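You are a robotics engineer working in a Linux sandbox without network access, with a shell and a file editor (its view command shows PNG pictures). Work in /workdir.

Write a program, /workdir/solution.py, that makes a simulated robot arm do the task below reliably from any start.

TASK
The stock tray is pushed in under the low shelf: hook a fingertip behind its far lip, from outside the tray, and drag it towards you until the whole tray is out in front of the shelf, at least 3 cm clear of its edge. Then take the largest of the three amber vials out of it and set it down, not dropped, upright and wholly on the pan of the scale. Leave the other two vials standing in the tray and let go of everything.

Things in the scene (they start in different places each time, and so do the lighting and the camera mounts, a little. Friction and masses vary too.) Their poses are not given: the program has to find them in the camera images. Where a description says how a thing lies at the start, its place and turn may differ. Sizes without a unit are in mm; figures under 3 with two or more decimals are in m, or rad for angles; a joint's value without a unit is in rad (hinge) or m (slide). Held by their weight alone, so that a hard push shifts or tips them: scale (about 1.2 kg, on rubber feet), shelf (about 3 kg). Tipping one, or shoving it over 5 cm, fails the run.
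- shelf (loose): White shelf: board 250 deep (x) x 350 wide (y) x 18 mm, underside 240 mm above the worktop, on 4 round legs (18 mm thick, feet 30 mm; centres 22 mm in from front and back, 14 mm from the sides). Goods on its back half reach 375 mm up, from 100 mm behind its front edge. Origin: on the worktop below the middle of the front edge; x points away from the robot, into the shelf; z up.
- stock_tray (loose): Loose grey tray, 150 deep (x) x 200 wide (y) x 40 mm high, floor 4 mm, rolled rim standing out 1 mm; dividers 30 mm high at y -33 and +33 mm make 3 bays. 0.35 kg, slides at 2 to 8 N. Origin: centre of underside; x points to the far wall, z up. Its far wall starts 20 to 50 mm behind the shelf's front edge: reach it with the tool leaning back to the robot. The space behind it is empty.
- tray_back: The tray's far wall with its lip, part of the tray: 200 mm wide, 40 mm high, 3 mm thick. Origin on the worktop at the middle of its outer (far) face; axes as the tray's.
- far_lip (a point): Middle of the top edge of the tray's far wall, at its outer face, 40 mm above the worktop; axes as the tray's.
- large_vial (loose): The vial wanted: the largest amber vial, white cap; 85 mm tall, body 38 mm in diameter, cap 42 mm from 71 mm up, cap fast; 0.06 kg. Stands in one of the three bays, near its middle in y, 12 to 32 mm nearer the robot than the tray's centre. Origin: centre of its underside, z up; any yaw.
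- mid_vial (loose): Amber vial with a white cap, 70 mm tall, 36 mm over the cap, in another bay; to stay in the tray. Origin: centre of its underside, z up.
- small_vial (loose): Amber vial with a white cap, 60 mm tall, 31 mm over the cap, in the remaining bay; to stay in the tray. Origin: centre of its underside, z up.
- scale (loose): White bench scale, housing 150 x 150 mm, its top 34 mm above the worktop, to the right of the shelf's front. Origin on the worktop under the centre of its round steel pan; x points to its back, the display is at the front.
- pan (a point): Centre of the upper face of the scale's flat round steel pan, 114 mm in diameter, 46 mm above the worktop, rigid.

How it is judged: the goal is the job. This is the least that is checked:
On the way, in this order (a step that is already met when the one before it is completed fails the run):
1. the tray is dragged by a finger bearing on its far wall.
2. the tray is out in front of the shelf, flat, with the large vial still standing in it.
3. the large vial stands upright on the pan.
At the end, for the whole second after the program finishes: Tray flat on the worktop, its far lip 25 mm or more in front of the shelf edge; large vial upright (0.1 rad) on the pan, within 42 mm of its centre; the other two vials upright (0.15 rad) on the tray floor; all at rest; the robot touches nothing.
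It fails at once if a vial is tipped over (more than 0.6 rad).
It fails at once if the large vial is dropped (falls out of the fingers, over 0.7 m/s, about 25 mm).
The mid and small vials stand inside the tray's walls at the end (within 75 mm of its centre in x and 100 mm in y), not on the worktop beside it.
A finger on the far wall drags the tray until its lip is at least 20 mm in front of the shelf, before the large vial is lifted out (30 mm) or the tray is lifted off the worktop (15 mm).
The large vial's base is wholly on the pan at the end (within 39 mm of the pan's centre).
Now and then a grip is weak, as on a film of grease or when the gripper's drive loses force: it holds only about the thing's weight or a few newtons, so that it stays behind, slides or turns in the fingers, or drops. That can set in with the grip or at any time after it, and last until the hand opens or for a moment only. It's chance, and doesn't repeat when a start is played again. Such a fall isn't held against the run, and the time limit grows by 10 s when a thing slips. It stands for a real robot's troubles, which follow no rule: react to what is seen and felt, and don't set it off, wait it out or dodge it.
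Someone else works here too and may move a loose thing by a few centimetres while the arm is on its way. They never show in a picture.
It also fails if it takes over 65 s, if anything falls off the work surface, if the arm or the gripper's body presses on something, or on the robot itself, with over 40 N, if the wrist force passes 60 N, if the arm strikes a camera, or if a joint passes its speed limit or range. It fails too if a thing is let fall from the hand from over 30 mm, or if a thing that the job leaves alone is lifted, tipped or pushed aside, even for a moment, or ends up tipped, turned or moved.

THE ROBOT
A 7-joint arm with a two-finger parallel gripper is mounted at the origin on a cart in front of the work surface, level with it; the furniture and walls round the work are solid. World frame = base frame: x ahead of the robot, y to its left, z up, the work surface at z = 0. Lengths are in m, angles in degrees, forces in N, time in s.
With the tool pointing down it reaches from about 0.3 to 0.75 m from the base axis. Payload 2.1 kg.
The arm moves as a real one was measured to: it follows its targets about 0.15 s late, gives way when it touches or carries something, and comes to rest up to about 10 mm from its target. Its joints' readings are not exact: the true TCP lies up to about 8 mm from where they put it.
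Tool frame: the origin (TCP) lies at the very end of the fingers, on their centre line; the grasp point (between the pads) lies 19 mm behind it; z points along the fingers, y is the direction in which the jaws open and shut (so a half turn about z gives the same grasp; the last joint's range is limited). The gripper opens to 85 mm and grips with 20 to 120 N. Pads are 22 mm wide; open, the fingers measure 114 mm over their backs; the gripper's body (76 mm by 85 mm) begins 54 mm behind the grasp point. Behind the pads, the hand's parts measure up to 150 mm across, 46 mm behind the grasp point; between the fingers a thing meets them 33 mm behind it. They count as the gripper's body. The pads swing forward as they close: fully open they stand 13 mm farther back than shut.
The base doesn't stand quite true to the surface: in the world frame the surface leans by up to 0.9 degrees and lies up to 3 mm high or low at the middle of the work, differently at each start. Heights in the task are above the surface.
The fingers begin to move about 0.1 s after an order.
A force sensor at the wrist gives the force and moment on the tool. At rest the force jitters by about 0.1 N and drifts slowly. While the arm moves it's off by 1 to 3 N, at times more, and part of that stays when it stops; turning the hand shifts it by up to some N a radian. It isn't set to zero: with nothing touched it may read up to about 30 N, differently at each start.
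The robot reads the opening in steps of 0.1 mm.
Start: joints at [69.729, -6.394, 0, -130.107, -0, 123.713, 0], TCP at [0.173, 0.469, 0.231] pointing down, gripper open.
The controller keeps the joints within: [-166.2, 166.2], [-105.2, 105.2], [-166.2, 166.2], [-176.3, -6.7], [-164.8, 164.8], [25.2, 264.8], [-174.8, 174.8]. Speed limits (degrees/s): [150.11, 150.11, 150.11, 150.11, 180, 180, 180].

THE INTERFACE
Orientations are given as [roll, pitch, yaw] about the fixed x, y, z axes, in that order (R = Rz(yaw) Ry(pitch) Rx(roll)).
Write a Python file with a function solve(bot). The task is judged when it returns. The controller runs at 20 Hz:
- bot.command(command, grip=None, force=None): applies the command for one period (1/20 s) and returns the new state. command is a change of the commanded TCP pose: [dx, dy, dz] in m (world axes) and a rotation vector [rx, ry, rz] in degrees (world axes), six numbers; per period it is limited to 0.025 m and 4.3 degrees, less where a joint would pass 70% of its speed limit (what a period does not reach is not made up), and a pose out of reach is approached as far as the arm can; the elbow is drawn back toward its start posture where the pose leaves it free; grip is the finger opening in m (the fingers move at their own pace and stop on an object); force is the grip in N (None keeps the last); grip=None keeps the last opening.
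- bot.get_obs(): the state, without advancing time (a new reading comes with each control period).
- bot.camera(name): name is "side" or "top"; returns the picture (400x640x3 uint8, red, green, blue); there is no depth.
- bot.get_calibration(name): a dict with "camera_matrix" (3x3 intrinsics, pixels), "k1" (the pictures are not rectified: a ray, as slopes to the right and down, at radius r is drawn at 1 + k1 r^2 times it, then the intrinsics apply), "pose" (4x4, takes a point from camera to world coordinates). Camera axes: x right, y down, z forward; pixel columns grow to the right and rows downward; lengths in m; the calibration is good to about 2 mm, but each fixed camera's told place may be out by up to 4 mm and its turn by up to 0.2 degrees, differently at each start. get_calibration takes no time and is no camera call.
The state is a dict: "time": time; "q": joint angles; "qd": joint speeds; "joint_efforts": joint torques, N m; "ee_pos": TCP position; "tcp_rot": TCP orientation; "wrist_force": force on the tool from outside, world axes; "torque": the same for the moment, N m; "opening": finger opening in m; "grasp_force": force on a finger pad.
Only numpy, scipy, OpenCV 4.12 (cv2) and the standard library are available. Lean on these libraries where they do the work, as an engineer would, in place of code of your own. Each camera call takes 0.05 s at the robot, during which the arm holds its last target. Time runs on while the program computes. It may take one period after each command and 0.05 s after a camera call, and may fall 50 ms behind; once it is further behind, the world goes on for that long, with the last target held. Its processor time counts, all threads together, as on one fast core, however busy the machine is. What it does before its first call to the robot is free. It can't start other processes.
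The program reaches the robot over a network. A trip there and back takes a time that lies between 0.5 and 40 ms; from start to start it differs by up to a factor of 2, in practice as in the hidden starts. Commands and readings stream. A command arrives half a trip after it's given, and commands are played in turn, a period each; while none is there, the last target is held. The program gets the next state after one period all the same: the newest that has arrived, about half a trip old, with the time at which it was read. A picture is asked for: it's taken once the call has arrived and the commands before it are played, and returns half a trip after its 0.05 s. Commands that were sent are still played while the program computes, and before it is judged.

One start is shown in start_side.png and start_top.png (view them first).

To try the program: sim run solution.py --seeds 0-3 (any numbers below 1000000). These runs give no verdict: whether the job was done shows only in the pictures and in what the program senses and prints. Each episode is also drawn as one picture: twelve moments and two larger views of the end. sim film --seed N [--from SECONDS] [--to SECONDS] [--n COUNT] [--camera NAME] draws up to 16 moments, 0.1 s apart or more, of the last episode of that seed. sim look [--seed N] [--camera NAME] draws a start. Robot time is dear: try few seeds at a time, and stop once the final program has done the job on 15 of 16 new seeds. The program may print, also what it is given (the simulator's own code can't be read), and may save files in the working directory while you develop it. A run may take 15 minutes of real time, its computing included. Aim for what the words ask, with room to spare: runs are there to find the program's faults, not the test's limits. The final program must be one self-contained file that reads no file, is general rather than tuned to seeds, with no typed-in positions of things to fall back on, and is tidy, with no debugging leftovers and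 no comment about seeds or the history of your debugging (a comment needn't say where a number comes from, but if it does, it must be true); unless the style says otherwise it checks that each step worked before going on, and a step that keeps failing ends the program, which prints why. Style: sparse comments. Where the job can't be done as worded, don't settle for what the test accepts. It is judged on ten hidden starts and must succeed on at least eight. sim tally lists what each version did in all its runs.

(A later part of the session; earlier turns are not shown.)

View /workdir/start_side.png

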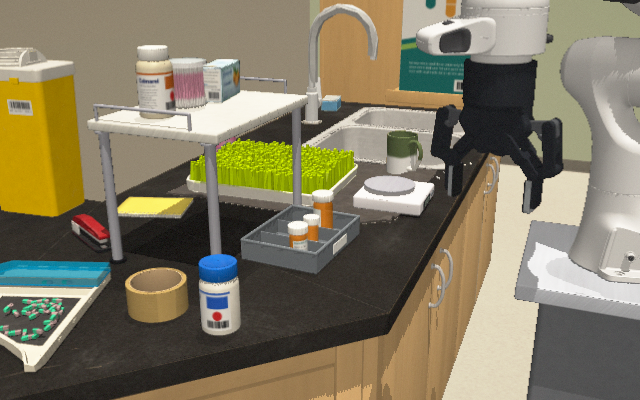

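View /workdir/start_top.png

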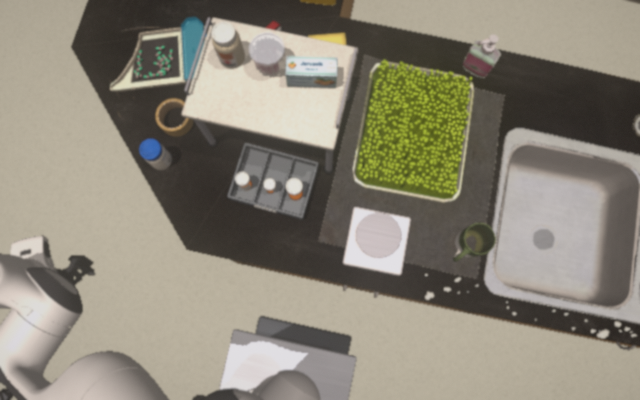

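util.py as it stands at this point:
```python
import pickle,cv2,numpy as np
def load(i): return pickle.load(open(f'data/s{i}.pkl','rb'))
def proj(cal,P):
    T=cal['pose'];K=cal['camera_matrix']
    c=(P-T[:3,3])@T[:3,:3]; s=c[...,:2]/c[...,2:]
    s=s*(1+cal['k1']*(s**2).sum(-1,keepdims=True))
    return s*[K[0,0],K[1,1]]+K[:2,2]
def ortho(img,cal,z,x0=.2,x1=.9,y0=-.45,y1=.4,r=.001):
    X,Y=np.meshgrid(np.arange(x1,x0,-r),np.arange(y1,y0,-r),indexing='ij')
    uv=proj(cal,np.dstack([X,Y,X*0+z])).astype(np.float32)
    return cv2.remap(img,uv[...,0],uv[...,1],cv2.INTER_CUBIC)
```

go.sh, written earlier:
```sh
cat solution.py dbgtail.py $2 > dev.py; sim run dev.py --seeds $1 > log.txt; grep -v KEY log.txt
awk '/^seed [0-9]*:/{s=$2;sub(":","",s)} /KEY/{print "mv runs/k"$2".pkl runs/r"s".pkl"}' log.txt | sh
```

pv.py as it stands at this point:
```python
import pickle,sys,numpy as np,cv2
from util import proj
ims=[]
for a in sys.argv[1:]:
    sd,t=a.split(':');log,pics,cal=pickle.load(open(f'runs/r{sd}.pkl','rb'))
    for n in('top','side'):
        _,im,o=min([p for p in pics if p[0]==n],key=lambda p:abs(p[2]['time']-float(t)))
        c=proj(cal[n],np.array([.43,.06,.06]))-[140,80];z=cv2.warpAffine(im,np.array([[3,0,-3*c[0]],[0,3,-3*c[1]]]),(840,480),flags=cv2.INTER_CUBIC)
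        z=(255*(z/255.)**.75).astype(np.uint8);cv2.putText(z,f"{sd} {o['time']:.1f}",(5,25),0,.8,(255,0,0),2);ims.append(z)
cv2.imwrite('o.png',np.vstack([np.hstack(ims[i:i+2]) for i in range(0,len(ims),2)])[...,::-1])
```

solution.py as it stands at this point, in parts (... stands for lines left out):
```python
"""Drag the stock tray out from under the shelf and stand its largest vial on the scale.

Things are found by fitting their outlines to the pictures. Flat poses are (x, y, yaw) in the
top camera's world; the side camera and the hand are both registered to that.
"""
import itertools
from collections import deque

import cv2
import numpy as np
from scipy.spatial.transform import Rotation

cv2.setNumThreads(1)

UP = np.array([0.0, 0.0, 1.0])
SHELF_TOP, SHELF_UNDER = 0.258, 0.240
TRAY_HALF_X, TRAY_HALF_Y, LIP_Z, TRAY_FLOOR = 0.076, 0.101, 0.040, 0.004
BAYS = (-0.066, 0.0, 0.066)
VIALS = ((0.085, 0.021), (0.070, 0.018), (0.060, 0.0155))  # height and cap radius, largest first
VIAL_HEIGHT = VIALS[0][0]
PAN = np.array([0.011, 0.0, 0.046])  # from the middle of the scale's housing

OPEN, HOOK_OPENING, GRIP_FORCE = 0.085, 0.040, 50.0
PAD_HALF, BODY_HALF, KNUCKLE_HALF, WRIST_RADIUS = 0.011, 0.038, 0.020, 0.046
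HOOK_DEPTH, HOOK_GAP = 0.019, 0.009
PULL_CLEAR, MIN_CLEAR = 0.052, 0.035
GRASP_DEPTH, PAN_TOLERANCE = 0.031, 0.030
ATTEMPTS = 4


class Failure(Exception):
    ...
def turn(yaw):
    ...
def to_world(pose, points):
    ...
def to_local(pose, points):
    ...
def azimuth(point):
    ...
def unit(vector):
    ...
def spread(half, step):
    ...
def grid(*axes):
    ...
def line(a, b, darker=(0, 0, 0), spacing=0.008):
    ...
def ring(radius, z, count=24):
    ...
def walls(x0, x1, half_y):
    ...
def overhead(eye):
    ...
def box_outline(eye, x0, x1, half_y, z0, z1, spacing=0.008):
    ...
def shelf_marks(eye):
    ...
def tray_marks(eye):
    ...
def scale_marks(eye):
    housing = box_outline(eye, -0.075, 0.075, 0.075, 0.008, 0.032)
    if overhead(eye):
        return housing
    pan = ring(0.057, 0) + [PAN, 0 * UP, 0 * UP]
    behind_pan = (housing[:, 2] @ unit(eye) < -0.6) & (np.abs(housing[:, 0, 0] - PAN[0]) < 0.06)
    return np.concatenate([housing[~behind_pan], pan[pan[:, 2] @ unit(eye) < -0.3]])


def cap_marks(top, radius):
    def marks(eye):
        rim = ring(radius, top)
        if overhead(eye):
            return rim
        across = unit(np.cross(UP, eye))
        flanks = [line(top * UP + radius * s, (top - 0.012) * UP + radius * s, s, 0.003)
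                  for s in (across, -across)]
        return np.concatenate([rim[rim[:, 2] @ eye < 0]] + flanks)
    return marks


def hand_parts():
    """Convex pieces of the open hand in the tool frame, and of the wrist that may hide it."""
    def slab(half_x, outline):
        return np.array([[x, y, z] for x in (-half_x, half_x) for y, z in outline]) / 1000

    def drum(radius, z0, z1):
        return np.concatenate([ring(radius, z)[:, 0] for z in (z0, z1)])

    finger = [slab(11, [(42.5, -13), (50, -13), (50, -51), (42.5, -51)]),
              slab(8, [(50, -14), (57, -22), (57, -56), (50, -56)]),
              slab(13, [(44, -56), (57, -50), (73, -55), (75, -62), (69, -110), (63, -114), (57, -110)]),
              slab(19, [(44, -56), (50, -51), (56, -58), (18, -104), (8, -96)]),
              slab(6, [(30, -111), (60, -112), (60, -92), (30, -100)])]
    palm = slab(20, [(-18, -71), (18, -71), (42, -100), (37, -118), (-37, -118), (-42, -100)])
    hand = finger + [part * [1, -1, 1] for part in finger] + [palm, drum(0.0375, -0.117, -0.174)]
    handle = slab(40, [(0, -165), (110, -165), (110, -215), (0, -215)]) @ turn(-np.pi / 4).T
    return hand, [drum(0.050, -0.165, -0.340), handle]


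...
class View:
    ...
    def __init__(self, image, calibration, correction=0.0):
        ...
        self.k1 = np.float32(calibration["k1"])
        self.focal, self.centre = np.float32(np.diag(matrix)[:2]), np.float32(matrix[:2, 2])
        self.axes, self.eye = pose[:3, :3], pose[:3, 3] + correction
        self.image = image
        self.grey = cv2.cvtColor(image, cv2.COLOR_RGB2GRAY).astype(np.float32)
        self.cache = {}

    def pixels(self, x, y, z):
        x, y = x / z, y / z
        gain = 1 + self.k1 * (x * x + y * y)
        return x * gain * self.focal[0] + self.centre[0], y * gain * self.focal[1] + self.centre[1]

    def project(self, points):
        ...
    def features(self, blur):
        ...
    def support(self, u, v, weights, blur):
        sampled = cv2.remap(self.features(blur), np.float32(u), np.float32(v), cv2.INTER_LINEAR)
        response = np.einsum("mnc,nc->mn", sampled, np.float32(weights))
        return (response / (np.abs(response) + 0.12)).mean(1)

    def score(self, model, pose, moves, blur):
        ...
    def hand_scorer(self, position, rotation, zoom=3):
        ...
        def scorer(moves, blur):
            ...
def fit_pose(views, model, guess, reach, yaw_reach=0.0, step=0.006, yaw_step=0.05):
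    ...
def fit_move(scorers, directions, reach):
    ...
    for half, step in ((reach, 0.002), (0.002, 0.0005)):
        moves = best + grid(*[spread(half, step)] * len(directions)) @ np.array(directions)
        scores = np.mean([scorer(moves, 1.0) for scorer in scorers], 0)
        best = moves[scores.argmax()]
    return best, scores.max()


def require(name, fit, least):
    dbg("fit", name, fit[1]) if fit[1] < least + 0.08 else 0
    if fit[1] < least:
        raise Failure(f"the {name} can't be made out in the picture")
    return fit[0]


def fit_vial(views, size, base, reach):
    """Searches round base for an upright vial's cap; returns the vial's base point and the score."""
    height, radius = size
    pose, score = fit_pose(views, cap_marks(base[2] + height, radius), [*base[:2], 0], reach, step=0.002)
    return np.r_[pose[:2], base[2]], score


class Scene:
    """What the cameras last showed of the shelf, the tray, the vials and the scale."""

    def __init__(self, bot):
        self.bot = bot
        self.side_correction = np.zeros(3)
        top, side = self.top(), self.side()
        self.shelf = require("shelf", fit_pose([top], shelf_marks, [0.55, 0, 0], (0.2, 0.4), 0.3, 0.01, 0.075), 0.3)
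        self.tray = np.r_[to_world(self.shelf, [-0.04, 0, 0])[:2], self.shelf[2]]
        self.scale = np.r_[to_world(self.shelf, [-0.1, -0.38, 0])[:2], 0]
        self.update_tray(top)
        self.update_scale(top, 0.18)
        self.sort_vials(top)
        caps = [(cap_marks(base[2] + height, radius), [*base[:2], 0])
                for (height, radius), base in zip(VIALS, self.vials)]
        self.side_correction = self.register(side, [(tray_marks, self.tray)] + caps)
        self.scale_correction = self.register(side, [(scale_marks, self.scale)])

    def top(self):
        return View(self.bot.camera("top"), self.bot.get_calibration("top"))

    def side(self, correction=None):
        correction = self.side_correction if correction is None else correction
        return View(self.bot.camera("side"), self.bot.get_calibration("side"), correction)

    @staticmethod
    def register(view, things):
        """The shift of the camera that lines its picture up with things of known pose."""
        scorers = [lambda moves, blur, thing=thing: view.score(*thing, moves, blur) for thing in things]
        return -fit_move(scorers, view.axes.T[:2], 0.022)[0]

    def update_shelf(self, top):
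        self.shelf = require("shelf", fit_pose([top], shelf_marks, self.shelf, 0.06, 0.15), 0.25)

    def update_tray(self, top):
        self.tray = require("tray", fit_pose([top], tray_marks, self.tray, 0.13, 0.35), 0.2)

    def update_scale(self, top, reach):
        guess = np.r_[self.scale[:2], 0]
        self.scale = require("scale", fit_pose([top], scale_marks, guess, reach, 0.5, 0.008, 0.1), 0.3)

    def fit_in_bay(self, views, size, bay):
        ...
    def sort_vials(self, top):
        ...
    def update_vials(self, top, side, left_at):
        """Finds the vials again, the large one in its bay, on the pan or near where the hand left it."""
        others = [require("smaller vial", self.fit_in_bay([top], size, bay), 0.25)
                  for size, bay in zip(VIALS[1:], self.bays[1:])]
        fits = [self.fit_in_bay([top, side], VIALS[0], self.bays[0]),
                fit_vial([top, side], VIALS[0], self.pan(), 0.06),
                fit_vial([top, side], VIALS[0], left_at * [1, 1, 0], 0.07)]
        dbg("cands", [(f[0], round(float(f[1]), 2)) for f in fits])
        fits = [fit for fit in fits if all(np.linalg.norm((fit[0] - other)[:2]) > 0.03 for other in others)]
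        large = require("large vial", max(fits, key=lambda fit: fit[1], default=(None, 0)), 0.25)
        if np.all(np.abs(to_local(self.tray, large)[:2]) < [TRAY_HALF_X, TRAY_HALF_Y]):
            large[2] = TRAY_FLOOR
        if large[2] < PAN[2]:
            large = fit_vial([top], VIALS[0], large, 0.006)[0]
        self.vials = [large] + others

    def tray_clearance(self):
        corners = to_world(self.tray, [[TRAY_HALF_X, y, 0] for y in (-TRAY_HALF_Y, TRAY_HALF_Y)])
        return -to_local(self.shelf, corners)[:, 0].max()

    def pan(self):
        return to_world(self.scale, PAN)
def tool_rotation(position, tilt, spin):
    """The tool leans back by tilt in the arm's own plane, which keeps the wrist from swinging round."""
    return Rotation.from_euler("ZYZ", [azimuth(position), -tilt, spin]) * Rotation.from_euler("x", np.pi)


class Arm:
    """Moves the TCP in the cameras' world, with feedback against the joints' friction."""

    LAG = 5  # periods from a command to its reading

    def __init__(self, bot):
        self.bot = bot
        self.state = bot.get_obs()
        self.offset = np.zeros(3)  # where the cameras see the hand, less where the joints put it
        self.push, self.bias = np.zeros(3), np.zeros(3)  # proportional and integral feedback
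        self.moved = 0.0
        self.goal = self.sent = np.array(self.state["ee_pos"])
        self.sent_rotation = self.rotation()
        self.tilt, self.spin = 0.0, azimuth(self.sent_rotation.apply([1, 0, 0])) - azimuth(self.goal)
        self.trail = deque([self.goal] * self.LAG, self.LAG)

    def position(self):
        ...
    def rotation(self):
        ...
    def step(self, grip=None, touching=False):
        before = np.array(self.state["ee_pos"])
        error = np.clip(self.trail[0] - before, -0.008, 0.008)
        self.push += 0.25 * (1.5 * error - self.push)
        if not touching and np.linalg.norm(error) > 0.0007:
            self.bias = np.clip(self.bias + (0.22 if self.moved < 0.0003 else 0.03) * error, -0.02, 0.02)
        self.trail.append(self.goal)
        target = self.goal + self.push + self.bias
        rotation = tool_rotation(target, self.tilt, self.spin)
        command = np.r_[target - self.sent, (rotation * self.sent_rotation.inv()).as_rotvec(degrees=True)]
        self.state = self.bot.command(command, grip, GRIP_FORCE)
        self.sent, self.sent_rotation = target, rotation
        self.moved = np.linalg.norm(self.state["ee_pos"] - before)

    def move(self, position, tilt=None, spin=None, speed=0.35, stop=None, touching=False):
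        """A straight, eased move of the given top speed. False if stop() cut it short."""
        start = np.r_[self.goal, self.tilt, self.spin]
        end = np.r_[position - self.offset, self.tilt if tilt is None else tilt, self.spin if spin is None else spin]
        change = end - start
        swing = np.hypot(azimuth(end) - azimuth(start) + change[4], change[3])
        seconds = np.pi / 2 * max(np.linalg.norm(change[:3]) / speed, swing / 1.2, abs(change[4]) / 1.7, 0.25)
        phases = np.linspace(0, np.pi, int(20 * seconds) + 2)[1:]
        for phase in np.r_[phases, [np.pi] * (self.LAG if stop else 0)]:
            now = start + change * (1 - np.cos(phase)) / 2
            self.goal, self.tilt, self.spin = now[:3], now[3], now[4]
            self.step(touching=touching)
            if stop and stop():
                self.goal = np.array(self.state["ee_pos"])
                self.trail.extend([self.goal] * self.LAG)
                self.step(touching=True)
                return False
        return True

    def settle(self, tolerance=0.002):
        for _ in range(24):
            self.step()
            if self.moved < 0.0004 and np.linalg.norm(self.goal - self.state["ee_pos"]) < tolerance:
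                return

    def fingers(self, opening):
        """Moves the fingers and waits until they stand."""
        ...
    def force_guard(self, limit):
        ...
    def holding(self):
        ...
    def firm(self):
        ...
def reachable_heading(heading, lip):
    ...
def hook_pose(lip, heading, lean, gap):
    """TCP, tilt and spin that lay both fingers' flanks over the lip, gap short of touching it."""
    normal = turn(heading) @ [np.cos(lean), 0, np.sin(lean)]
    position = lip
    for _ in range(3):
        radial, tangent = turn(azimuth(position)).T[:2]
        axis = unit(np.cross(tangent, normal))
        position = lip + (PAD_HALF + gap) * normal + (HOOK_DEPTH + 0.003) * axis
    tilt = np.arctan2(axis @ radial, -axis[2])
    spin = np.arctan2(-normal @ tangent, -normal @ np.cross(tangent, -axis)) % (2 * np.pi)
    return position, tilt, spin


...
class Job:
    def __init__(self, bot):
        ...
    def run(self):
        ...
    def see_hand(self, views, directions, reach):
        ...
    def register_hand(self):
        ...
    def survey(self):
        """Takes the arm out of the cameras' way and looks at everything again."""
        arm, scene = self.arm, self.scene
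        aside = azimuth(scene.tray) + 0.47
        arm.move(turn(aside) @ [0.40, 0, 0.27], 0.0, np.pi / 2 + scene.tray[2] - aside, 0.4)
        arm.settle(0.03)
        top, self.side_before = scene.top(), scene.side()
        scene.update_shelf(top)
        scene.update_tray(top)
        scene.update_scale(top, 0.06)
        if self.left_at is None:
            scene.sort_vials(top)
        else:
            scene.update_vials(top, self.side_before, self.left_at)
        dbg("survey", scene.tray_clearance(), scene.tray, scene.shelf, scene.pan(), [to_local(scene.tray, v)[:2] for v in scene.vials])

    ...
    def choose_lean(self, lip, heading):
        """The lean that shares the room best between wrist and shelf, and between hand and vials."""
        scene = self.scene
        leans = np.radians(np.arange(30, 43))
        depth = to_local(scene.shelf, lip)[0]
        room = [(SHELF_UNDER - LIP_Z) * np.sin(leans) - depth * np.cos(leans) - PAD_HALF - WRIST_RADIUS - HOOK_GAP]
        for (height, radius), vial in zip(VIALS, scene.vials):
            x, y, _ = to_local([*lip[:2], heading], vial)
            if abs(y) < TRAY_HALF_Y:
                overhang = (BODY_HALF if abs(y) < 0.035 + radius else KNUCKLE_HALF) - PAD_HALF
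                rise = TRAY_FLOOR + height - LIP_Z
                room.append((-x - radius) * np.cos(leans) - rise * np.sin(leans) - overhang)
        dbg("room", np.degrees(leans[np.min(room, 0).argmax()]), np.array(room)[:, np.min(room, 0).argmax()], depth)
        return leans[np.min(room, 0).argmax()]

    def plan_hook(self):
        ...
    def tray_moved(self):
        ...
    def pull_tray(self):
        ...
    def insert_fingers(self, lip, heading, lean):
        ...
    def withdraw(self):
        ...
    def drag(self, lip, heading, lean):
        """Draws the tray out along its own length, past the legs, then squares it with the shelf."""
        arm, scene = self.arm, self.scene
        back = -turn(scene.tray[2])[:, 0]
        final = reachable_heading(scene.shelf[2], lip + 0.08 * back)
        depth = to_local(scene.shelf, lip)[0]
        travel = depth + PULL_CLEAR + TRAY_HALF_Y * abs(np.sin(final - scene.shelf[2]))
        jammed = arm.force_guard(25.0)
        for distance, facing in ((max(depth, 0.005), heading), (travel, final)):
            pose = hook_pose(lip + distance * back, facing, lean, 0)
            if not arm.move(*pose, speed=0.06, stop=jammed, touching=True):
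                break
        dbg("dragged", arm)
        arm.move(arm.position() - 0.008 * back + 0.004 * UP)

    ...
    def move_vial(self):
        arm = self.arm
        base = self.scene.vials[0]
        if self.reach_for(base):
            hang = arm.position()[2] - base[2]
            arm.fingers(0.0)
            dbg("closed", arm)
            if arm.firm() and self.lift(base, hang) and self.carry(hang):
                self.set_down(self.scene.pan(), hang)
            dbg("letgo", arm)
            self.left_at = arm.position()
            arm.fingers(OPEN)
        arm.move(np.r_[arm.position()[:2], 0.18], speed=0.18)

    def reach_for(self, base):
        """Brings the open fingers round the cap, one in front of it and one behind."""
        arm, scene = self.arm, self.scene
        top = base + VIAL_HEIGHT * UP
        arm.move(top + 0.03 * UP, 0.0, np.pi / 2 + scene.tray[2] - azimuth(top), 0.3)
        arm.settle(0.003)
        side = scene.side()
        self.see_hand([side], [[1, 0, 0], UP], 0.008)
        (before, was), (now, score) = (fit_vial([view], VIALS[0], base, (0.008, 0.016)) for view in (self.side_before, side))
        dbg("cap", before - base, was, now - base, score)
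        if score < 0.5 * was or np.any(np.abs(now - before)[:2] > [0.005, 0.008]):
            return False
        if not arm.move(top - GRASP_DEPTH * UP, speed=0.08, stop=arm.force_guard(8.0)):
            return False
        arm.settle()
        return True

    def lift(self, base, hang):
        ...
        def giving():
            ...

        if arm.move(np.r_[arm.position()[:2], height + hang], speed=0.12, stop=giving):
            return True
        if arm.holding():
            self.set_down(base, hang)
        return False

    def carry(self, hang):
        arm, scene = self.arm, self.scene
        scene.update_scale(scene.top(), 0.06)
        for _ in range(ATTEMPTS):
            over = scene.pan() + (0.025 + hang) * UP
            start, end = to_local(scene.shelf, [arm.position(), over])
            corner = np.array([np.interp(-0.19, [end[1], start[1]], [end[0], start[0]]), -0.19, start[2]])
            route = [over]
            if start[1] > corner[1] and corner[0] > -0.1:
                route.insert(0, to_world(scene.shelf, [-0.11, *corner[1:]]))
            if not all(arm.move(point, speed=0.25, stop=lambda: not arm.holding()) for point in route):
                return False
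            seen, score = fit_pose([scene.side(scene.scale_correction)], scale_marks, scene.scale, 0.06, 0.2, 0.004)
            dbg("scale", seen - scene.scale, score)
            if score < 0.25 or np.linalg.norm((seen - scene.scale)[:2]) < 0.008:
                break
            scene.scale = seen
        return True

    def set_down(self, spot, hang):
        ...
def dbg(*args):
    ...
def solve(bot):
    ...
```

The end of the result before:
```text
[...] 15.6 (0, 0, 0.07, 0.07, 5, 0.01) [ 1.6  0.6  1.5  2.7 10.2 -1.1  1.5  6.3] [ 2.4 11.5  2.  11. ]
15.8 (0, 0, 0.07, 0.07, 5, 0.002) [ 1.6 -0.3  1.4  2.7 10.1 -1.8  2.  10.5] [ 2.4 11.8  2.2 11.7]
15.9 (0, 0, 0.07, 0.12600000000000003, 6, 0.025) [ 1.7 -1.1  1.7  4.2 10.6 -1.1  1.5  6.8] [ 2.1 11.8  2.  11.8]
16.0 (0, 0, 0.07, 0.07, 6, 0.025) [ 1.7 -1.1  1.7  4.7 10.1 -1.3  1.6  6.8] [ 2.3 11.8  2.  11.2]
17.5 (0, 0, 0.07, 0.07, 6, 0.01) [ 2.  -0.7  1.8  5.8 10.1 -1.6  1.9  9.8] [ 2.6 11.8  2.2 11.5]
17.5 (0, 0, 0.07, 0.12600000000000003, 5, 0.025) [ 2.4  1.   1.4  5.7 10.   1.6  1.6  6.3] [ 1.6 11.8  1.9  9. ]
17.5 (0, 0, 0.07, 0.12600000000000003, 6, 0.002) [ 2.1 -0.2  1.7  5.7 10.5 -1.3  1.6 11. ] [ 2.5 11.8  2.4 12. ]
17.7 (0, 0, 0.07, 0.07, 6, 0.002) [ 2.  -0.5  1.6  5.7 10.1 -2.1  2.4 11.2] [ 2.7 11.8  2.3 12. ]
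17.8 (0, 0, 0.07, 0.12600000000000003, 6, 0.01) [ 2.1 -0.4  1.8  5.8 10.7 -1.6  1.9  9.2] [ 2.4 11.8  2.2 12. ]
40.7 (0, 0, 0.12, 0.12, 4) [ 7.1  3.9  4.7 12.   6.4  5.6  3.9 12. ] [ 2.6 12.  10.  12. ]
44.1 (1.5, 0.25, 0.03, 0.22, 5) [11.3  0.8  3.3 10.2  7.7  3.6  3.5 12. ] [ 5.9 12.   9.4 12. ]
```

```bash
cd /workdir; python - <<'E'
s=open('solution.py').read()
def rep(a,b,n=1):
    global s
    assert s.count(a)>=1,a
    s=s.replace(a,b)
a=s.index("def cap_marks");b=s.index("def hand_parts")
s=s[:a]+'''def vial_marks(size, floor):
    """From above the white cap; from the side the amber body, for use on View.amber()."""
    height, radius = size

    def marks(eye):
        if overhead(eye):
            return ring(radius, floor + height)
        across, neck = unit(np.cross(UP, eye)), (floor + height - CAP_HEIGHT) * UP
        under_cap = ring(radius, neck[2], 36)
        under_cap = under_cap[under_cap[:, 2] @ unit(eye) > 0.4]
        under_cap[:, 2] = UP
        flanks = [line(neck + (radius - 0.002) * out - 0.004 * UP, neck + (radius - 0.002) * out - 0.028 * UP, out, 0.003)
                  for out in (across, -across)]
        return np.concatenate([under_cap] + flanks)
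    return marks


'''+s[b:]
rep("VIAL_HEIGHT = VIALS[0][0]","VIAL_HEIGHT, CAP_HEIGHT = VIALS[0][0], 0.014")
rep("import itertools\n","import copy\nimport itertools\n")
rep('''    def pixels(self''','''    def amber(self):
        """The same view, bright only where the picture is amber."""
        red, green, blue = cv2.split(self.image.astype(np.float32))
        view = copy.copy(self)
        view.grey, view.cache = 600 * np.maximum(np.minimum(red - green, green - blue), 0) / (red + green + 40), {}
        return view

    def pixels(self''')
rep('''        return (response / (np.abs(response) + 0.12)).mean(1)''','''        response = np.maximum(response, -0.01)
        return (response / (np.abs(response) + 0.12)).mean(1)''')
rep('''    height, radius = size
    pose, score = fit_pose(views, cap_marks(base[2] + height, radius), [*base[:2], 0], reach, step=0.002)''','''    pose, score = fit_pose(views, vial_marks(size, base[2]), [*base[:2], 0], reach, step=0.002)''')
rep("for an upright vial's cap; returns the vial's base","for an upright vial; returns its base")
rep('''        caps = [(cap_marks(base[2] + height, radius), [*base[:2], 0])
                for (height, radius), base in zip(VIALS, self.vials)]
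        self.side_correction = self.register(side, [(tray_marks, self.tray)] + caps)
        self.scale_correction = self.register(side, [(scale_marks, self.scale)])
''','''        self.side_correction = register((side, tray_marks, self.tray),
                                        (side.amber(), vial_marks(VIALS[0], TRAY_FLOOR), self.vials[0] * [1, 1, 0]))
        self.scale_correction = register((side, scale_marks, self.scale))
''')
a=s.index("    @staticmethod\n    def register");b=s.index("    def update_shelf")
s=s[:a]+s[b:]
rep('''def require(name''','''def register(*sightings):
    """The shift of a camera that lines up its (view, model, known pose) sightings."""
    scorers = [partial(view.score, model, pose) for view, model, pose in sightings]
    return -fit_move(scorers, sightings[0][0].axes.T[:2], 0.022)[0]


def require(name''')
rep("from collections import deque\n","from collections import deque\nfrom functools import partial\n")
rep("        self.update_tray(top)\n        self.update_scale(top, 0.18)","        self.update_tray([top], 0.1)\n        self.update_scale(top, 0.18)")
rep('''    def update_tray(self, top):
        self.tray = require("tray", fit_pose([top], tray_marks, self.tray, 0.13, 0.35), 0.2)''','''    def update_tray(self, views, reach):
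        self.tray = require("tray", fit_pose(views, tray_marks, self.tray, reach, 0.35, 0.005), 0.2)''')
a=s.index("        fits = [self.fit_in_bay([top, side], VIALS[0]");b=s.index("    def tray_clearance")
s=s[:a]+'''        views = [top, side.amber()]
        fits = [self.fit_in_bay(views, VIALS[0], self.bays[0]), fit_vial(views, VIALS[0], self.pan(), 0.05)]
        dropped = fit_vial(views, VIALS[0], left_at * [1, 1, 0], 0.07)
        if np.abs(to_local(self.scale, dropped[0])[:2]).max() > SCALE_HALF:
            fits.append(dropped)
        dbg("cands", [(f[0], round(float(f[1]), 2)) for f in fits])
        fits = [fit for fit in fits if all(np.linalg.norm((fit[0] - other)[:2]) > 0.03 for other in others)]
        large = require("large vial", max(fits, key=lambda fit: fit[1], default=(None, 0)), 0.33)
        if np.all(np.abs(to_local(self.tray, large)[:2]) < [TRAY_HALF_X, TRAY_HALF_Y]):
            large[2] = TRAY_FLOOR
        if large[2] < PAN[2]:
            large = fit_vial([top], VIALS[0], large, 0.006)[0]
        self.vials = [large] + others

'''+s[b:]
rep("PAN = np.array","SCALE_HALF = 0.075\nPAN = np.array")
rep("box_outline(eye, -0.075, 0.075, 0.075, 0.008, 0.032)","box_outline(eye, -SCALE_HALF, SCALE_HALF, SCALE_HALF, 0.008, 0.032)")
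rep("        scene.update_tray(top)\n","        scene.update_tray([top, self.side_before], 0.09)\n")
rep('''        arm.move(arm.position() - 0.008 * back + 0.004 * UP)
''','''        scene.tray = np.r_[(arm.position() + (TRAY_HALF_X + 0.025) * back)[:2], final]
        arm.move(arm.position() - 0.008 * back + 0.004 * UP)
''')
rep("(fit_vial([view], VIALS[0], base, (0.008, 0.016)) for view in (self.side_before, side))","(fit_vial([view.amber()], VIALS[0], base, (0.012, 0.02))\n                                       for view in (self.side_before, side))")
# arm
rep("LAG = 5  # periods from a command to its reading","LAG, GAIN = 6, 0.09  # periods from a command to its reading; feedback per period")
rep("        self.push, self.bias = np.zeros(3), np.zeros(3)  # proportional and integral feedback\n","        self.bias = np.zeros(3)  # the feedback's share of the commanded position\n")
rep("        self.push += 0.25 * (1.5 * error - self.push)\n","")
rep("self.bias + (0.22 if self.moved < 0.0003 else 0.03) * error, -0.02, 0.02)","self.bias + self.GAIN * error, -0.025, 0.025)")
rep("self.goal + self.push + self.bias","self.goal + self.bias")
rep("+ change[4], change[3])","+ change[4], 1.6 * change[3])")
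rep("(self.LAG if stop else 0)","(4 if stop else 0)")
rep('''        for _ in range(24):
            self.step()
            if self.moved < 0.0004 and np.linalg.norm(self.goal - self.state["ee_pos"]) < tolerance:
                return
''','''        for _ in range(24):
            self.step()
            if self.moved < 0.0005 and np.linalg.norm(self.goal - self.state["ee_pos"]) < tolerance:
                break
        if (self.rotation() * self.sent_rotation.inv()).magnitude() > 0.05:
            self.sent_rotation = self.rotation()  # makes up for turns that the controller cut short
''')
rep("- rise * np.sin(leans) - overhang)","- rise * np.sin(leans) - overhang)")
rep("PAD_HALF, BODY_HALF, KNUCKLE_HALF, WRIST_RADIUS = 0.011, 0.038, 0.020, 0.046","PAD_HALF, PALM_HALF, KNUCKLE_HALF, WRIST_RADIUS = 0.011, 0.031, 0.020, 0.048")
rep("BODY_HALF","PALM_HALF")
rep("HOOK_DEPTH, HOOK_GAP = 0.019, 0.009","HOOK_DEPTH, HOOK_GAP = 0.023, 0.008")
rep("(HOOK_DEPTH + 0.003)","HOOK_DEPTH")
rep('''            hang = arm.position()[2] - base[2]
            arm.fingers(0.0)
            dbg("closed", arm)
            if arm.firm() and self.lift(base, hang) and self.carry(hang):
                self.set_down(self.scene.pan(), hang)
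''','''            hang = arm.position()[2] - base[2]
            if self.pick_up(base, hang) and self.carry(hang):
                self.set_down(self.scene.pan(), hang)
''')
a=s.index("    def lift(");b=s.index("    def carry(")
s=s[:a]+'''    def pick_up(self, base, hang):
        """Lifts the vial over whatever stands on its way. If the grip gives, puts it back and grips anew."""
        arm, scene = self.arm, self.scene
        tops = [vial[2] + height for vial, (height, _) in zip(scene.vials[1:], VIALS[1:]) if vial[1] < base[1]]
        clear = max(tops + [PAN[2]]) + 0.025
        recent = deque([True], 3)

        def giving():
            recent.append(arm.firm())
            return not any(recent)

        for _ in range(ATTEMPTS):
            arm.fingers(0.0)
            dbg("closed", arm)
            if arm.firm():
                if arm.move(np.r_[base[:2], clear + hang], speed=0.12, stop=giving):
                    return True
                dbg("giving", arm)
                if arm.holding():
                    self.set_down(base, hang)
            if not arm.holding():
                break
            arm.fingers(OPEN)
            arm.move(base + hang * UP, speed=0.08)
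            arm.settle(0.003)
        return False

'''+s[b:]
open('solution.py','w').write(s)
t=open('dbgtail.py').read()
t=t.replace("""*out)
class""","""*out)
    if a[0] in('cands','hooked'): _save(_B[0])
def _save(r):
    cal={n:r.get_calibration(n) for n in('top','side')}
    k=int(abs(cal['top']['pose'][0,3])*1e8)
    if not getattr(r,'k',0): print('KEY',k);r.k=1
    _pk.dump((r.log,r.pics,cal),open(f'/workdir/runs/k{k}.pkl','wb'))
class""")
t=t[:t.index("    finally:")]+"    finally: _save(r)\n"
open('dbgtail.py','w').write(t)
E
cat > t3.py <<'E'
import solution as S_
from solution import *
import pickle,time
from util import load
np.set_printoptions(precision=4,suppress=True,linewidth=200)
S_.dbg=print
class B:
    def __init__(s,d):s.d=d
    def camera(s,n):return s.d[n]
    def get_calibration(s,n):return s.d[n+'_cal']
A=[]
for i in range(14):
    t=time.process_time();S=Scene(B(load(i)));t=time.process_time()-t
    f=fit_vial([S.side().amber()],VIALS[0],S.vials[0],(.012,.02))
    fits=[{b:S.fit_in_bay([S.top()],z,b)[1] for b in BAYS} for z in VIALS]
    best={b:max(sum(f[x] for f,x in zip(fits,p)) for p in itertools.permutations(BAYS) if p[0]==b) for b in BAYS}
    print(i,round(t,2),S.tray,S.bays,(1000*S.side_correction).round(),(1000*S.scale_correction).round(),(1000*(f[0]-S.vials[0])).round(),round(f[1],2),np.sort(list(best.values()))[::-1][:2])
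    A.append(np.clip(S.side().amber().grey[130:330,180:460]*1.5,0,255))
cv2.imwrite('o.png',np.vstack([np.hstack(A[i:i+4]) for i in(0,4,8)]))
for sd,ts in((3,(20.2,38.5,55.2)),(1,(21.6,37.4)),(0,(20.8,40))):
    log,pics,cal=pickle.load(open(f'runs/r{sd}.pkl','rb'));b=B(load(sd));S=Scene(b);S.tray[0]-=.06
    for t in ts:
        for n in('top','side'): b.d[n]=min([p for p in pics if p[0]==n],key=lambda p:abs(p[2]['time']-t))[1]
        print(sd,t,fit_pose([S.top()],tray_marks,S.tray,.09,.35,.005),fit_pose([S.top(),S.side()],tray_marks,S.tray,.09,.35,.005))
        if sd: S.update_tray([S.top(),S.side()],.09);S.update_scale(S.top(),.06);S.update_vials(S.top(),S.side(),S.pan())
E
python t3.py
```

View /workdir/o.png

```text
0 0.33 [ 0.5207  0.2352 -0.0394] (-0.066, 0.066, 0.0) [ 3. -0.  3.] [ 2. -1.  6.] [-1.  0.  0.] 0.72 [1.7948 1.649 ]
1 0.24 [ 0.5229  0.171  -0.0202] (0.0, 0.066, -0.066) [-0.  1. -2.] [-0.  1. -3.] [ 0. -1.  0.] 0.57 [1.8847 1.7367]
2 0.24 [ 0.5405  0.2325 -0.1558] (0.066, -0.066, 0.0) [ 0. -1.  3.] [-1. -3.  7.] [ 3. -3.  0.] 0.66 [1.902  1.7156]
3 0.24 [ 0.4602  0.2044 -0.0452] (0.0, -0.066, 0.066) [-2. -1.  1.] [-1. -1.  1.] [ 1. -2.  0.] 0.65 [1.5977 1.4482]
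4 0.24 [ 0.532   0.1778 -0.133 ] (0.066, 0.0, -0.066) [-2. -1.  1.] [-6. -2. -1.] [-1.  1.  0.] 0.7 [1.652  1.4385]
5 0.25 [ 0.5303  0.1592 -0.1282] (0.0, 0.066, -0.066) [-1. -0. -0.] [-3. -2.  3.] [ 1. -1.  0.] 0.59 [1.4717 1.3435]
6 0.27 [ 0.5304  0.1951 -0.0448] (0.066, -0.066, 0.0) [ 1.  1. -2.] [-0.  0. -0.] [-2. -4.  0.] 0.61 [1.725 1.588]
7 0.26 [0.5179 0.2317 0.0178] (0.0, -0.066, 0.066) [ 0.  1. -3.] [ 1. -0.  1.] [1. 0. 0.] 0.56 [1.7518 1.5806]
8 0.26 [ 0.5175  0.1753 -0.101 ] (0.066, 0.0, -0.066) [ 1.  2. -4.] [-2.  1. -5.] [ 1. -2.  0.] 0.51 [1.485  1.3044]
9 0.28 [0.5354 0.2115 0.125 ] (-0.066, 0.066, 0.0) [ 3. -2.  9.] [ 1. -2.  8.] [ 1. -3.  0.] 0.62 [1.8076 1.7113]
10 0.27 [0.5227 0.1441 0.0162] (0.0, -0.066, 0.066) [-1. -1.  1.] [-2. -2.  3.] [ 1. -1.  0.] 0.6 [1.6158 1.4517]
11 0.27 [ 0.4894  0.2216 -0.155 ] (-0.066, 0.066, 0.0) [-14.  -6.   2.] [-14.  -5.   0.] [ 1. -2.  0.] 0.66 [1.761  1.6324]
12 0.28 [ 0.5111  0.1635 -0.127 ] (0.0, 0.066, -0.066) [-1. -1.  0.] [-2.  0. -2.] [ 3. -3.  0.] 0.69 [1.6929 1.5367]
13 0.27 [ 0.5428  0.2282 -0.137 ] (0.066, -0.066, 0.0) [ 5.  2. -1.] [3. 1. 0.] [ 1. -2.  0.] 0.6 [1.7955 1.6276]
3 20.2 (array([0.3822, 0.2002, 0.0348]), np.float32(0.33217645)) (array([0.3814, 0.2002, 0.0248]), np.float32(0.4185248))
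cands [(array([0.3642, 0.1934, 0.004 ]), 0.6), (array([ 0.4696, -0.2161,  0.046 ]), 0.19)]
3 38.5 (array([0.3814, 0.199 , 0.0368]), np.float32(0.33155918)) (array([0.3802, 0.1994, 0.0248]), np.float32(0.40969217))
cands [(array([0.363 , 0.1934, 0.004 ]), 0.6), (array([ 0.4708, -0.2141,  0.046 ]), 0.19)]
3 55.2 (array([0.3814, 0.1994, 0.0328]), np.float32(0.33015007)) (array([0.3802, 0.2002, 0.0248]), np.float32(0.4244064))
cands [(array([0.3486, 0.175 , 0.004 ]), 0.24), (array([ 0.4208, -0.1565,  0.046 ]), 0.5)]
1 21.6 (array([0.4441, 0.169 , 0.0418]), np.float32(0.5619198)) (array([0.4441, 0.168 , 0.0498]), np.float32(0.50206995))
cands [(array([0.4273, 0.17  , 0.004 ]), 0.58), (array([ 0.4842, -0.2172,  0.046 ]), 0.22)]
1 37.4 (array([0.4441, 0.1688, 0.0418]), np.float32(0.56226814)) (array([0.4441, 0.168 , 0.0498]), np.float32(0.5054691))
cands [(array([0.4213, 0.164 , 0.004 ]), 0.24), (array([ 0.451 , -0.1752,  0.046 ]), 0.5)]
0 20.8 (array([ 0.4387,  0.2372, -0.0394]), np.float32(0.5226532)) (array([ 0.4387,  0.2364, -0.0394]), np.float32(0.49089926))
0 40 (array([ 0.4387,  0.2372, -0.0394]), np.float32(0.5160521)) (array([ 0.4387,  0.2364, -0.0394]), np.float32(0.5212649))
[ WARN:0@4.989] global loadsave.cpp:1063 imwrite_ Unsupported depth image for selected encoder is fallbacked to CV_8U.
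```

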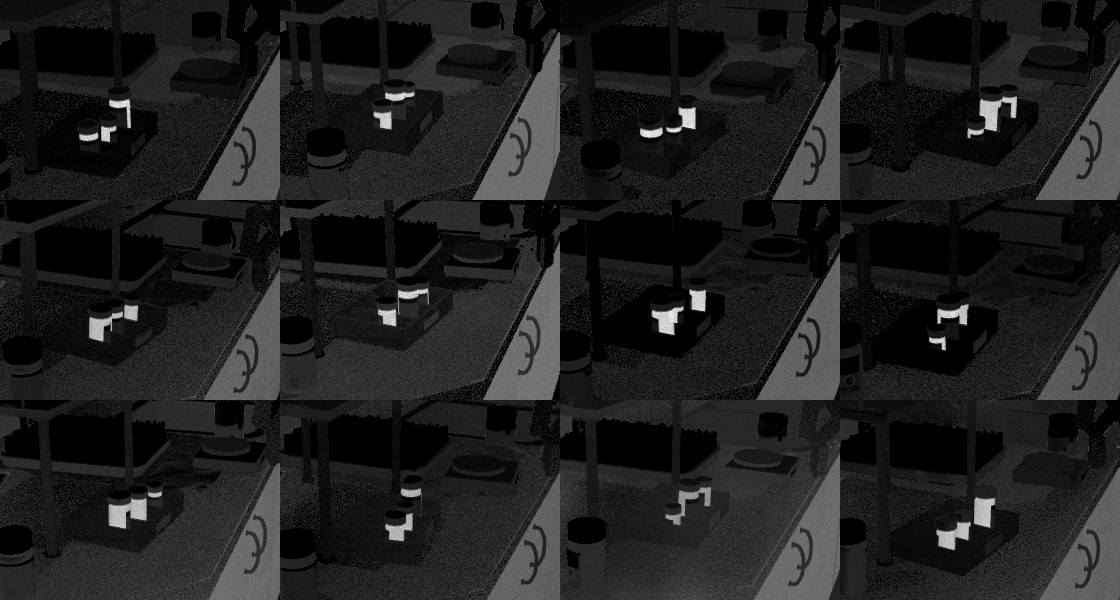

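```bash
cd /workdir; sed -i 's/default=(None, 0)), 0.33)/default=(None, 0)), 0.3)/' solution.py; sh go.sh 2-5
```

```text
seed 2: ran (53.45 s, 1.76 s of it while the program computed)
  peaks (forces smoothed over 0.04 s; joint_speed as a share of its limit): {'wrist_N': 5.3, 'joint_speed': 0.61}; upsets: ['scale was moved 19 mm at 44.4 s']
  printed:
    4.4 hand [err [-1.3 -0.3  2.1] off [0. 0. 0.] q [  43.  -11.  -26. -135.  -12.  160. -151.] F [ -0.8  -2.  -10.6] op 0.0854 gf 0.0 rot 1.0] [-0.006  -0.0025  0.0045] 0.4802
    4.4 room 37.0000 [0.0246 0.0253 0.029  0.0352] 0.0361
    5.3 room 37.0000 [0.0246 0.0253 0.029  0.0352] 0.0361
    8.0 recheck [0. 0. 0.] [-0.0006  0.      0.    ] 0.3891
    10.2 hooked True [err [-0.2 -0.   2.4] off [-6.  -2.5  4.5] q [  16.   36.    4. -127.    5.  201. -164.] F [ -0.8  -2.2 -10.5] op 0.0400 gf 0.0 rot 2.1]
    10.5 recheck [0. 0. 0.] [-0.0006  0.     -0.008 ] 0.3280
    13.5 dragged [err [14.7  3.9  3.1] off [-6.  -2.5  4.5] q [  22.   33.    2. -139.    2.  212. -161.] F [ 1.7 -1.8 -7. ] op 0.0400 gf 1.9 rot 0.5]
    20.0 survey 0.0320 [ 0.4697  0.2415 -0.0958] [ 0.5784  0.206  -0.0678] [ 0.4772 -0.1016  0.046 ] [array([-0.0252,  0.0688]), array([-0.0139, -0.0681]), array([-0.0271,  0.0022])]
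    20.0 room 30.0000 [0.0632 0.0359 0.0362 0.0439] -0.0348
    22.6 room 30.0000 [0.0632 0.0359 0.0362 0.0439] -0.0348
    25.5 recheck [0. 0. 0.] [0. 0. 0.] 0.4296
    27.7 hooked True [err [ 0.1 -0.1  2.5] off [-6.  -2.5  4.5] q [  24.   29.   -2. -136.   -3.  196. -153.] F [ -0.8  -1.8 -10.4] op 0.0400 gf 0.0 rot 1.9]
    28.0 recheck [0. 0. 0.] [-0.0006  0.      0.    ] 0.3571
    29.2 dragged [err [11.   1.8  0.4] off [-6.  -2.5  4.5] q [  24.   29.   -1. -138.   -2.  199. -154.] F [ 0.9 -2.6 -8.4] op 0.0400 gf 0.9 rot 1.1]
    35.5 survey 0.0370 [ 0.4656  0.2426 -0.0878] [ 0.5784  0.206  -0.0678] [ 0.4772 -0.1016  0.046 ] [array([-0.0244,  0.0699]), array([-0.0147, -0.0673]), array([-0.0263,  0.0017])]
    38.0 hand [err [-1.9  0.1  1. ] off [-6.  -2.5  4.5] q [  35.   12.   -0. -125.    1.  137.  -49.] F [ -0.5  -2.6 -10.2] op 0.0850 gf 0.0 rot 1.3] [ 0.0085  0.     -0.007 ] 0.4740
    38.0 cap [ 0.0008 -0.004   0.    ] 0.5833 [ 0.0012 -0.004   0.    ] 0.5842
    40.4 closed [err [0.7 0.2 1.6] off [ 2.5 -2.5 -2.5] q [  35.   18.    0. -127.    1.  144.  -50.] F [-0.1 -2.6 -9.6] op 0.0395 gf 50.3 rot 1.6]
    45.2 scale [ 0.0166 -0.009  -0.004 ] 0.5315
    45.9 scale [0.     0.0006 0.    ] 0.5239
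    47.2 touch [ 0.0007 -0.0001 -0.0042] [err [ 0.4 -0.1  0.2] off [ 2.5 -2.5 -2.5] q [  -4.    7.   -8. -135.    0.  141.  -50.] F [-1.1 -2.8 -8.5] op 0.0395 gf 50.5 rot 1.4]
    47.2 letgo [err [ 0.4 -0.1  0.2] off [ 2.5 -2.5 -2.5] q [  -4.    7.   -8. -135.    0.  141.  -50.] F [-1.1 -2.8 -8.5] op 0.0395 gf 50.5 rot 1.4]
    52.1 cands [(array([0.4202, 0.2831, 0.004 ]), 0.33), (array([ 0.4905, -0.11  ,  0.046 ]), 0.49)]
    52.1 survey 0.0370 [ 0.4656  0.2426 -0.0878] [ 0.5784  0.206  -0.0678] [ 0.4933 -0.1112  0.046 ] [array([ 0.0558, -0.349 ]), array([-0.0147, -0.0673]), array([-0.0262,  0.0009])]
    done: the tray is 37 mm clear of the shelf and the large vial stands 3 mm from the pan's centre
seed 3: ran (37.5 s, 1.22 s of it while the program computed)
  peaks (forces smoothed over 0.04 s; joint_speed as a share of its limit): {'wrist_N': 10.46, 'joint_speed': 0.66}; upsets: ['scale was moved 25 mm at 27.7 s']
  printed:
    4.6 hand [err [-0.  -1.1  1.9] off [0. 0. 0.] q [  40.  -23.  -22. -146.  -20.  159. -145.] F [ 2.7 -0.1  0. ] op 0.0854 gf 0.0 rot 1.1] [-0.0075 -0.006   0.006 ] 0.4994
    4.6 room 33.0000 [0.0167 0.0153 0.0435 0.0496] 0.0301
    5.5 room 33.0000 [0.0167 0.0153 0.0435 0.0496] 0.0301
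    8.6 recheck [0. 0. 0.] [ 0.    -0.001  0.   ] 0.3864
    10.8 hooked True [err [0.2 0.2 1.9] off [-7.5 -6.   6. ] q [  17.   28.    5. -140.    6.  201. -168.] F [ 2.7 -0.2 -0.1] op 0.0400 gf 0.0 rot 2.0]
    11.1 recheck [0. 0. 0.] [-0.0006 -0.0006  0.    ] 0.3269
    13.9 dragged [err [14.1  3.7  1.6] off [-7.5 -6.   6. ] q [  22.   26.    3. -152.    3.  213. -164.] F [5.1 0.2 3.4] op 0.0400 gf 1.9 rot 0.5]
    20.1 survey 0.0358 [0.393  0.2042 0.0168] [0.506  0.2076 0.0048] [ 0.4348 -0.1801  0.046 ] [array([-0.0181, -0.0077]), array([-0.0253, -0.0688]), array([-0.0248,  0.0676])]
    22.6 hand [err [-0.8  1.5  0.6] off [-7.5 -6.   6. ] q [  30.   -5.   -2. -149.    1.  143.  -63.] F [3.1 0.  0.4] op 0.0850 gf 0.0 rot 1.3] [ 0.0035  0.     -0.0025] 0.6129
    22.6 cap [0.0008 0.002  0.    ] 0.6803 [0.0008 0.0028 0.    ] 0.6798
    25.0 closed [err [0.7 0.7 1.6] off [-4.  -6.   3.5] q [  30.    3.   -2. -150.    1.  152.  -63.] F [3.3 0.3 1.9] op 0.0392 gf 50.2 rot 1.4]
    29.3 scale [-0.013   0.0232  0.028 ] 0.4608
    30.0 scale [ 0.     -0.0034 -0.016 ] 0.4779
    31.4 touch [-0.0018 -0.0003 -0.0002] [err [ 0.3 -0.1  0. ] off [-4.  -6.   3.5] q [ -11.   -0.   -8. -146.   -1.  145.  -63.] F [ 2.4 -0.1  5.9] op 0.0392 gf 50.5 rot 1.1]
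    31.4 letgo [err [ 0.3 -0.1  0. ] off [-4.  -6.   3.5] q [ -11.   -0.   -8. -146.   -1.  145.  -63.] F [ 2.4 -0.1  5.9] op 0.0392 gf 50.5 rot 1.1]
    36.1 cands [(array([0.361, 0.179, 0.004]), 0.24), (array([ 0.421 , -0.1542,  0.046 ]), 0.5)]
    36.1 survey 0.0358 [0.393  0.2042 0.0168] [0.506  0.2076 0.0048] [ 0.4218 -0.1582  0.046 ] [array([ 0.022 , -0.3589]), array([-0.0253, -0.0688]), array([-0.0248,  0.0676])]
    done: the tray is 36 mm clear of the shelf and the large vial stands 4 mm from the pan's centre
seed 4: ran (53.34 s, 1.76 s of it while the program computed)
  peaks (forces smoothed over 0.04 s; joint_speed as a share of its limit): {'wrist_N': 7.09, 'joint_speed': 0.65}
  printed:
    4.5 hand [err [-0.3 -0.1  2.7] off [0. 0. 0.] q [  40.  -13.  -25. -137.  -14.  160. -150.] F [-7.1 -0.9 -2.6] op 0.0854 gf 0.0 rot 1.0] [-0.0095 -0.0015 -0.0015] 0.4281
    4.5 room 35.0000 [0.0187 0.028  0.0197 0.0385] 0.0354
    5.4 room 35.0000 [0.0187 0.028  0.0197 0.0385] 0.0354
    8.9 recheck [0. 0. 0.] [0. 0. 0.] 0.3377
    11.1 hooked True [err [0.3 0.1 2.2] off [-9.5 -1.5 -1.5] q [  13.   33.    3. -130.    4.  198. -167.] F [-7.1 -0.7 -2.1] op 0.0400 gf 0.0 rot 1.9]
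    11.4 recheck [0. 0. 0.] [ 0.0006 -0.0006  0.008 ] 0.2830
    14.3 dragged [err [14.8  2.7  2.6] off [-9.5 -1.5 -1.5] q [  17.   29.    2. -144.    3.  209. -164.] F [-5.2 -0.7  1.2] op 0.0400 gf 1.9 rot 0.4]
    20.6 survey 0.0334 [ 0.4626  0.1842 -0.067 ] [ 0.573  0.184 -0.075] [ 0.4564 -0.2411  0.046 ] [array([-0.0251,  0.0691]), array([-0.015 ,  0.0018]), array([-0.015 , -0.0642])]
    20.6 room 30.0000 [0.0626 0.0358 0.0262 0.0443] -0.0342
    23.2 room 30.0000 [0.0626 0.0358 0.0262 0.0443] -0.0342
    26.1 recheck [0. 0. 0.] [0.0006 0.     0.    ] 0.3914
    28.3 hooked True [err [0.5 0.1 2.1] off [-9.5 -1.5 -1.5] q [  21.   26.   -4. -140.   -5.  196. -156.] F [-7.  -1.  -2.4] op 0.0400 gf 0.0 rot 1.7]
    28.6 recheck [0. 0. 0.] [0.0006 0.     0.    ] 0.3415
    29.8 dragged [err [10.7  2.   0.3] off [-9.5 -1.5 -1.5] q [  21.   26.   -3. -142.   -3.  200. -157.] F [-5.3 -1.2 -0.4] op 0.0400 gf 1.2 rot 0.8]
    35.8 survey 0.0378 [ 0.4578  0.1853 -0.063 ] [ 0.573  0.184 -0.075] [ 0.4564 -0.2411  0.046 ] [array([-0.025 ,  0.0684]), array([-0.0149,  0.0011]), array([-0.0149, -0.0649])]
    38.3 hand [err [-1.4 -0.   1.2] off [-9.5 -1.5 -1.5] q [  28.    6.    2. -133.   -1.  138.  -54.] F [-8.5 -0.9 -2.5] op 0.0850 gf 0.0 rot 1.5] [ 0.005  0.    -0.001] 0.4970
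    38.3 cap [ 0.0032 -0.0064  0.    ] 0.6495 [ 0.0032 -0.0064  0.    ] 0.6450
    40.8 closed [err [ 0.8 -0.   1.4] off [-4.5 -1.5 -2.5] q [  29.   13.    1. -134.   -1.  146.  -54.] F [-8.2 -0.8 -1.7] op 0.0395 gf 50.2 rot 1.6]
    45.8 scale [-0.0006  0.0016  0.028 ] 0.4535
    47.0 touch [-0.0005  0.0004  0.0015] [err [ 1.  -0.5  0.4] off [-4.5 -1.5 -2.5] q [ -15.    9.  -12. -132.    0.  140.  -57.] F [-8.  -0.2 -2.3] op 0.0395 gf 50.3 rot 2.1]
    47.0 letgo [err [ 1.  -0.5  0.4] off [-4.5 -1.5 -2.5] q [ -15.    9.  -12. -132.    0.  140.  -57.] F [-8.  -0.2 -2.3] op 0.0395 gf 50.3 rot 2.1]
    51.9 cands [(array([0.4036, 0.2631, 0.004 ]), 0.21), (array([ 0.4556, -0.2363,  0.046 ]), 0.46)]
    51.9 survey 0.0378 [ 0.4578  0.1853 -0.063 ] [ 0.573  0.184 -0.075] [ 0.4564 -0.2411  0.046 ] [array([ 0.0243, -0.4209]), array([-0.0153,  0.001 ]), array([-0.0149, -0.0649])]
    done: the tray is 38 mm clear of the shelf and the large vial stands 5 mm from the pan's centre
seed 5: ran (53.03 s, 1.74 s of it while the program computed)
  peaks (forces smoothed over 0.04 s; joint_speed as a share of its limit): {'wrist_N': 4.84, 'joint_speed': 0.64}
  printed:
    4.6 hand [err [-0.4  0.   3.2] off [0. 0. 0.] q [  39.  -13.  -25. -137.  -14.  160. -150.] F [  0.7 -10.1  -2.4] op 0.0854 gf 0.0 rot 0.9] [-0.008  -0.0025  0.001 ] 0.4981
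    4.6 room 35.0000 [0.0255 0.0238 0.0391 0.0459] 0.0272
    5.5 room 35.0000 [0.0255 0.0238 0.0391 0.0459] 0.0272
    9.0 recheck [0. 0. 0.] [-0.0006 -0.0006 -0.008 ] 0.4150
    11.2 hooked True [err [0.3 0.1 2.1] off [-8.  -2.5  1. ] q [  12.   32.    3. -131.    4.  198. -168.] F [  0.6 -10.2  -2.5] op 0.0400 gf 0.0 rot 1.9]
    11.5 recheck [0. 0. 0.] [-0.0006 -0.0006  0.    ] 0.3448
    14.2 dragged [err [14.2  3.1  2.1] off [-8.  -2.5  1. ] q [  15.   29.    2. -143.    2.  208. -166.] F [  2.4 -10.    1.1] op 0.0400 gf 1.8 rot 0.8]
    20.4 survey 0.0346 [ 0.4675  0.1621 -0.0482] [ 0.579   0.1638 -0.0402] [ 0.4503 -0.1687  0.046 ] [array([-0.0323,  0.0045]), array([-0.0234,  0.0701]), array([-0.022 , -0.0659])]
    20.4 room 30.0000 [0.0637 0.0311 0.0445 0.0505] -0.0354
    23.0 room 30.0000 [0.0637 0.0311 0.0445 0.0505] -0.0354
    26.0 recheck [0. 0. 0.] [0. 0. 0.] 0.4123
    28.2 hooked True [err [ 0.6 -0.1  2.1] off [-8.  -2.5  1. ] q [  18.   26.   -2. -140.   -1.  195. -163.] F [  0.5 -10.1  -2.2] op 0.0400 gf 0.0 rot 1.7]
    28.5 recheck [0. 0. 0.] [0.     0.0006 0.    ] 0.3333
    29.7 dragged [err [10.7  1.6  0.3] off [-8.  -2.5  1. ] q [  18.   26.   -1. -142.   -1.  199. -163.] F [  1.9 -10.2  -0.5] op 0.0400 gf 1.1 rot 0.8]
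    35.7 survey 0.0387 [ 0.4634  0.1625 -0.0322] [ 0.579   0.1638 -0.0402] [ 0.4503 -0.1687  0.046 ] [array([-0.0322,  0.005 ]), array([-0.0233,  0.0693]), array([-0.022 , -0.0659])]
    38.4 hand [err [-0.1  0.9  3.9] off [-8.  -2.5  1. ] q [  23.   -0.   -2. -141.    0.  140.  -66.] F [ 1.5 -8.9 -1.6] op 0.0850 gf 0.0 rot 1.1] [ 0.004  0.    -0.002] 0.6025
    38.4 cap [ 0.    -0.002  0.   ] 0.6112 [ 0.    -0.002  0.   ] 0.6092
    41.5 closed [err [0.5 0.4 2.6] off [-4.  -2.5 -1. ] q [  23.    8.   -1. -143.    0.  149.  -66.] F [ 1.7 -9.1 -1.3] op 0.0394 gf 50.3 rot 1.5]
    45.4 scale [ 0.     -0.0016  0.022 ] 0.5144
    46.9 touch [ 0.0013 -0.0004 -0.0033] [err [ 0. -0.  0.] off [-4.  -2.5 -1. ] q [ -10.    5.   -9. -139.   -1.  143.  -67.] F [ 1.5 -8.6  1.8] op 0.0394 gf 50.6 rot 1.6]
    46.9 letgo [err [ 0. -0.  0.] off [-4.  -2.5 -1. ] q [ -10.    5.   -9. -139.   -1.  143.  -67.] F [ 1.5 -8.6  1.8] op 0.0394 gf 50.6 rot 1.6]
    51.6 cands [(array([0.4166, 0.1465, 0.004 ]), 0.24), (array([ 0.4515, -0.1655,  0.046 ]), 0.39)]
    51.6 survey 0.0387 [ 0.4634  0.1625 -0.0322] [ 0.579   0.1638 -0.0402] [ 0.4503 -0.1687  0.046 ] [array([-0.0013, -0.3282]), array([-0.0241,  0.0692]), array([-0.022 , -0.0659])]
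    done: the tray is 39 mm clear of the shelf and the large vial stands 3 mm from the pan's centre
seed 2 drawn, picture: /workdir/pics/film_23_2.png
seed 3 drawn, picture: /workdir/pics/film_23_3.png
seed 4 drawn, picture: /workdir/pics/film_23_4.png
seed 5 drawn, picture: /workdir/pics/film_23_5.png
4 run
```

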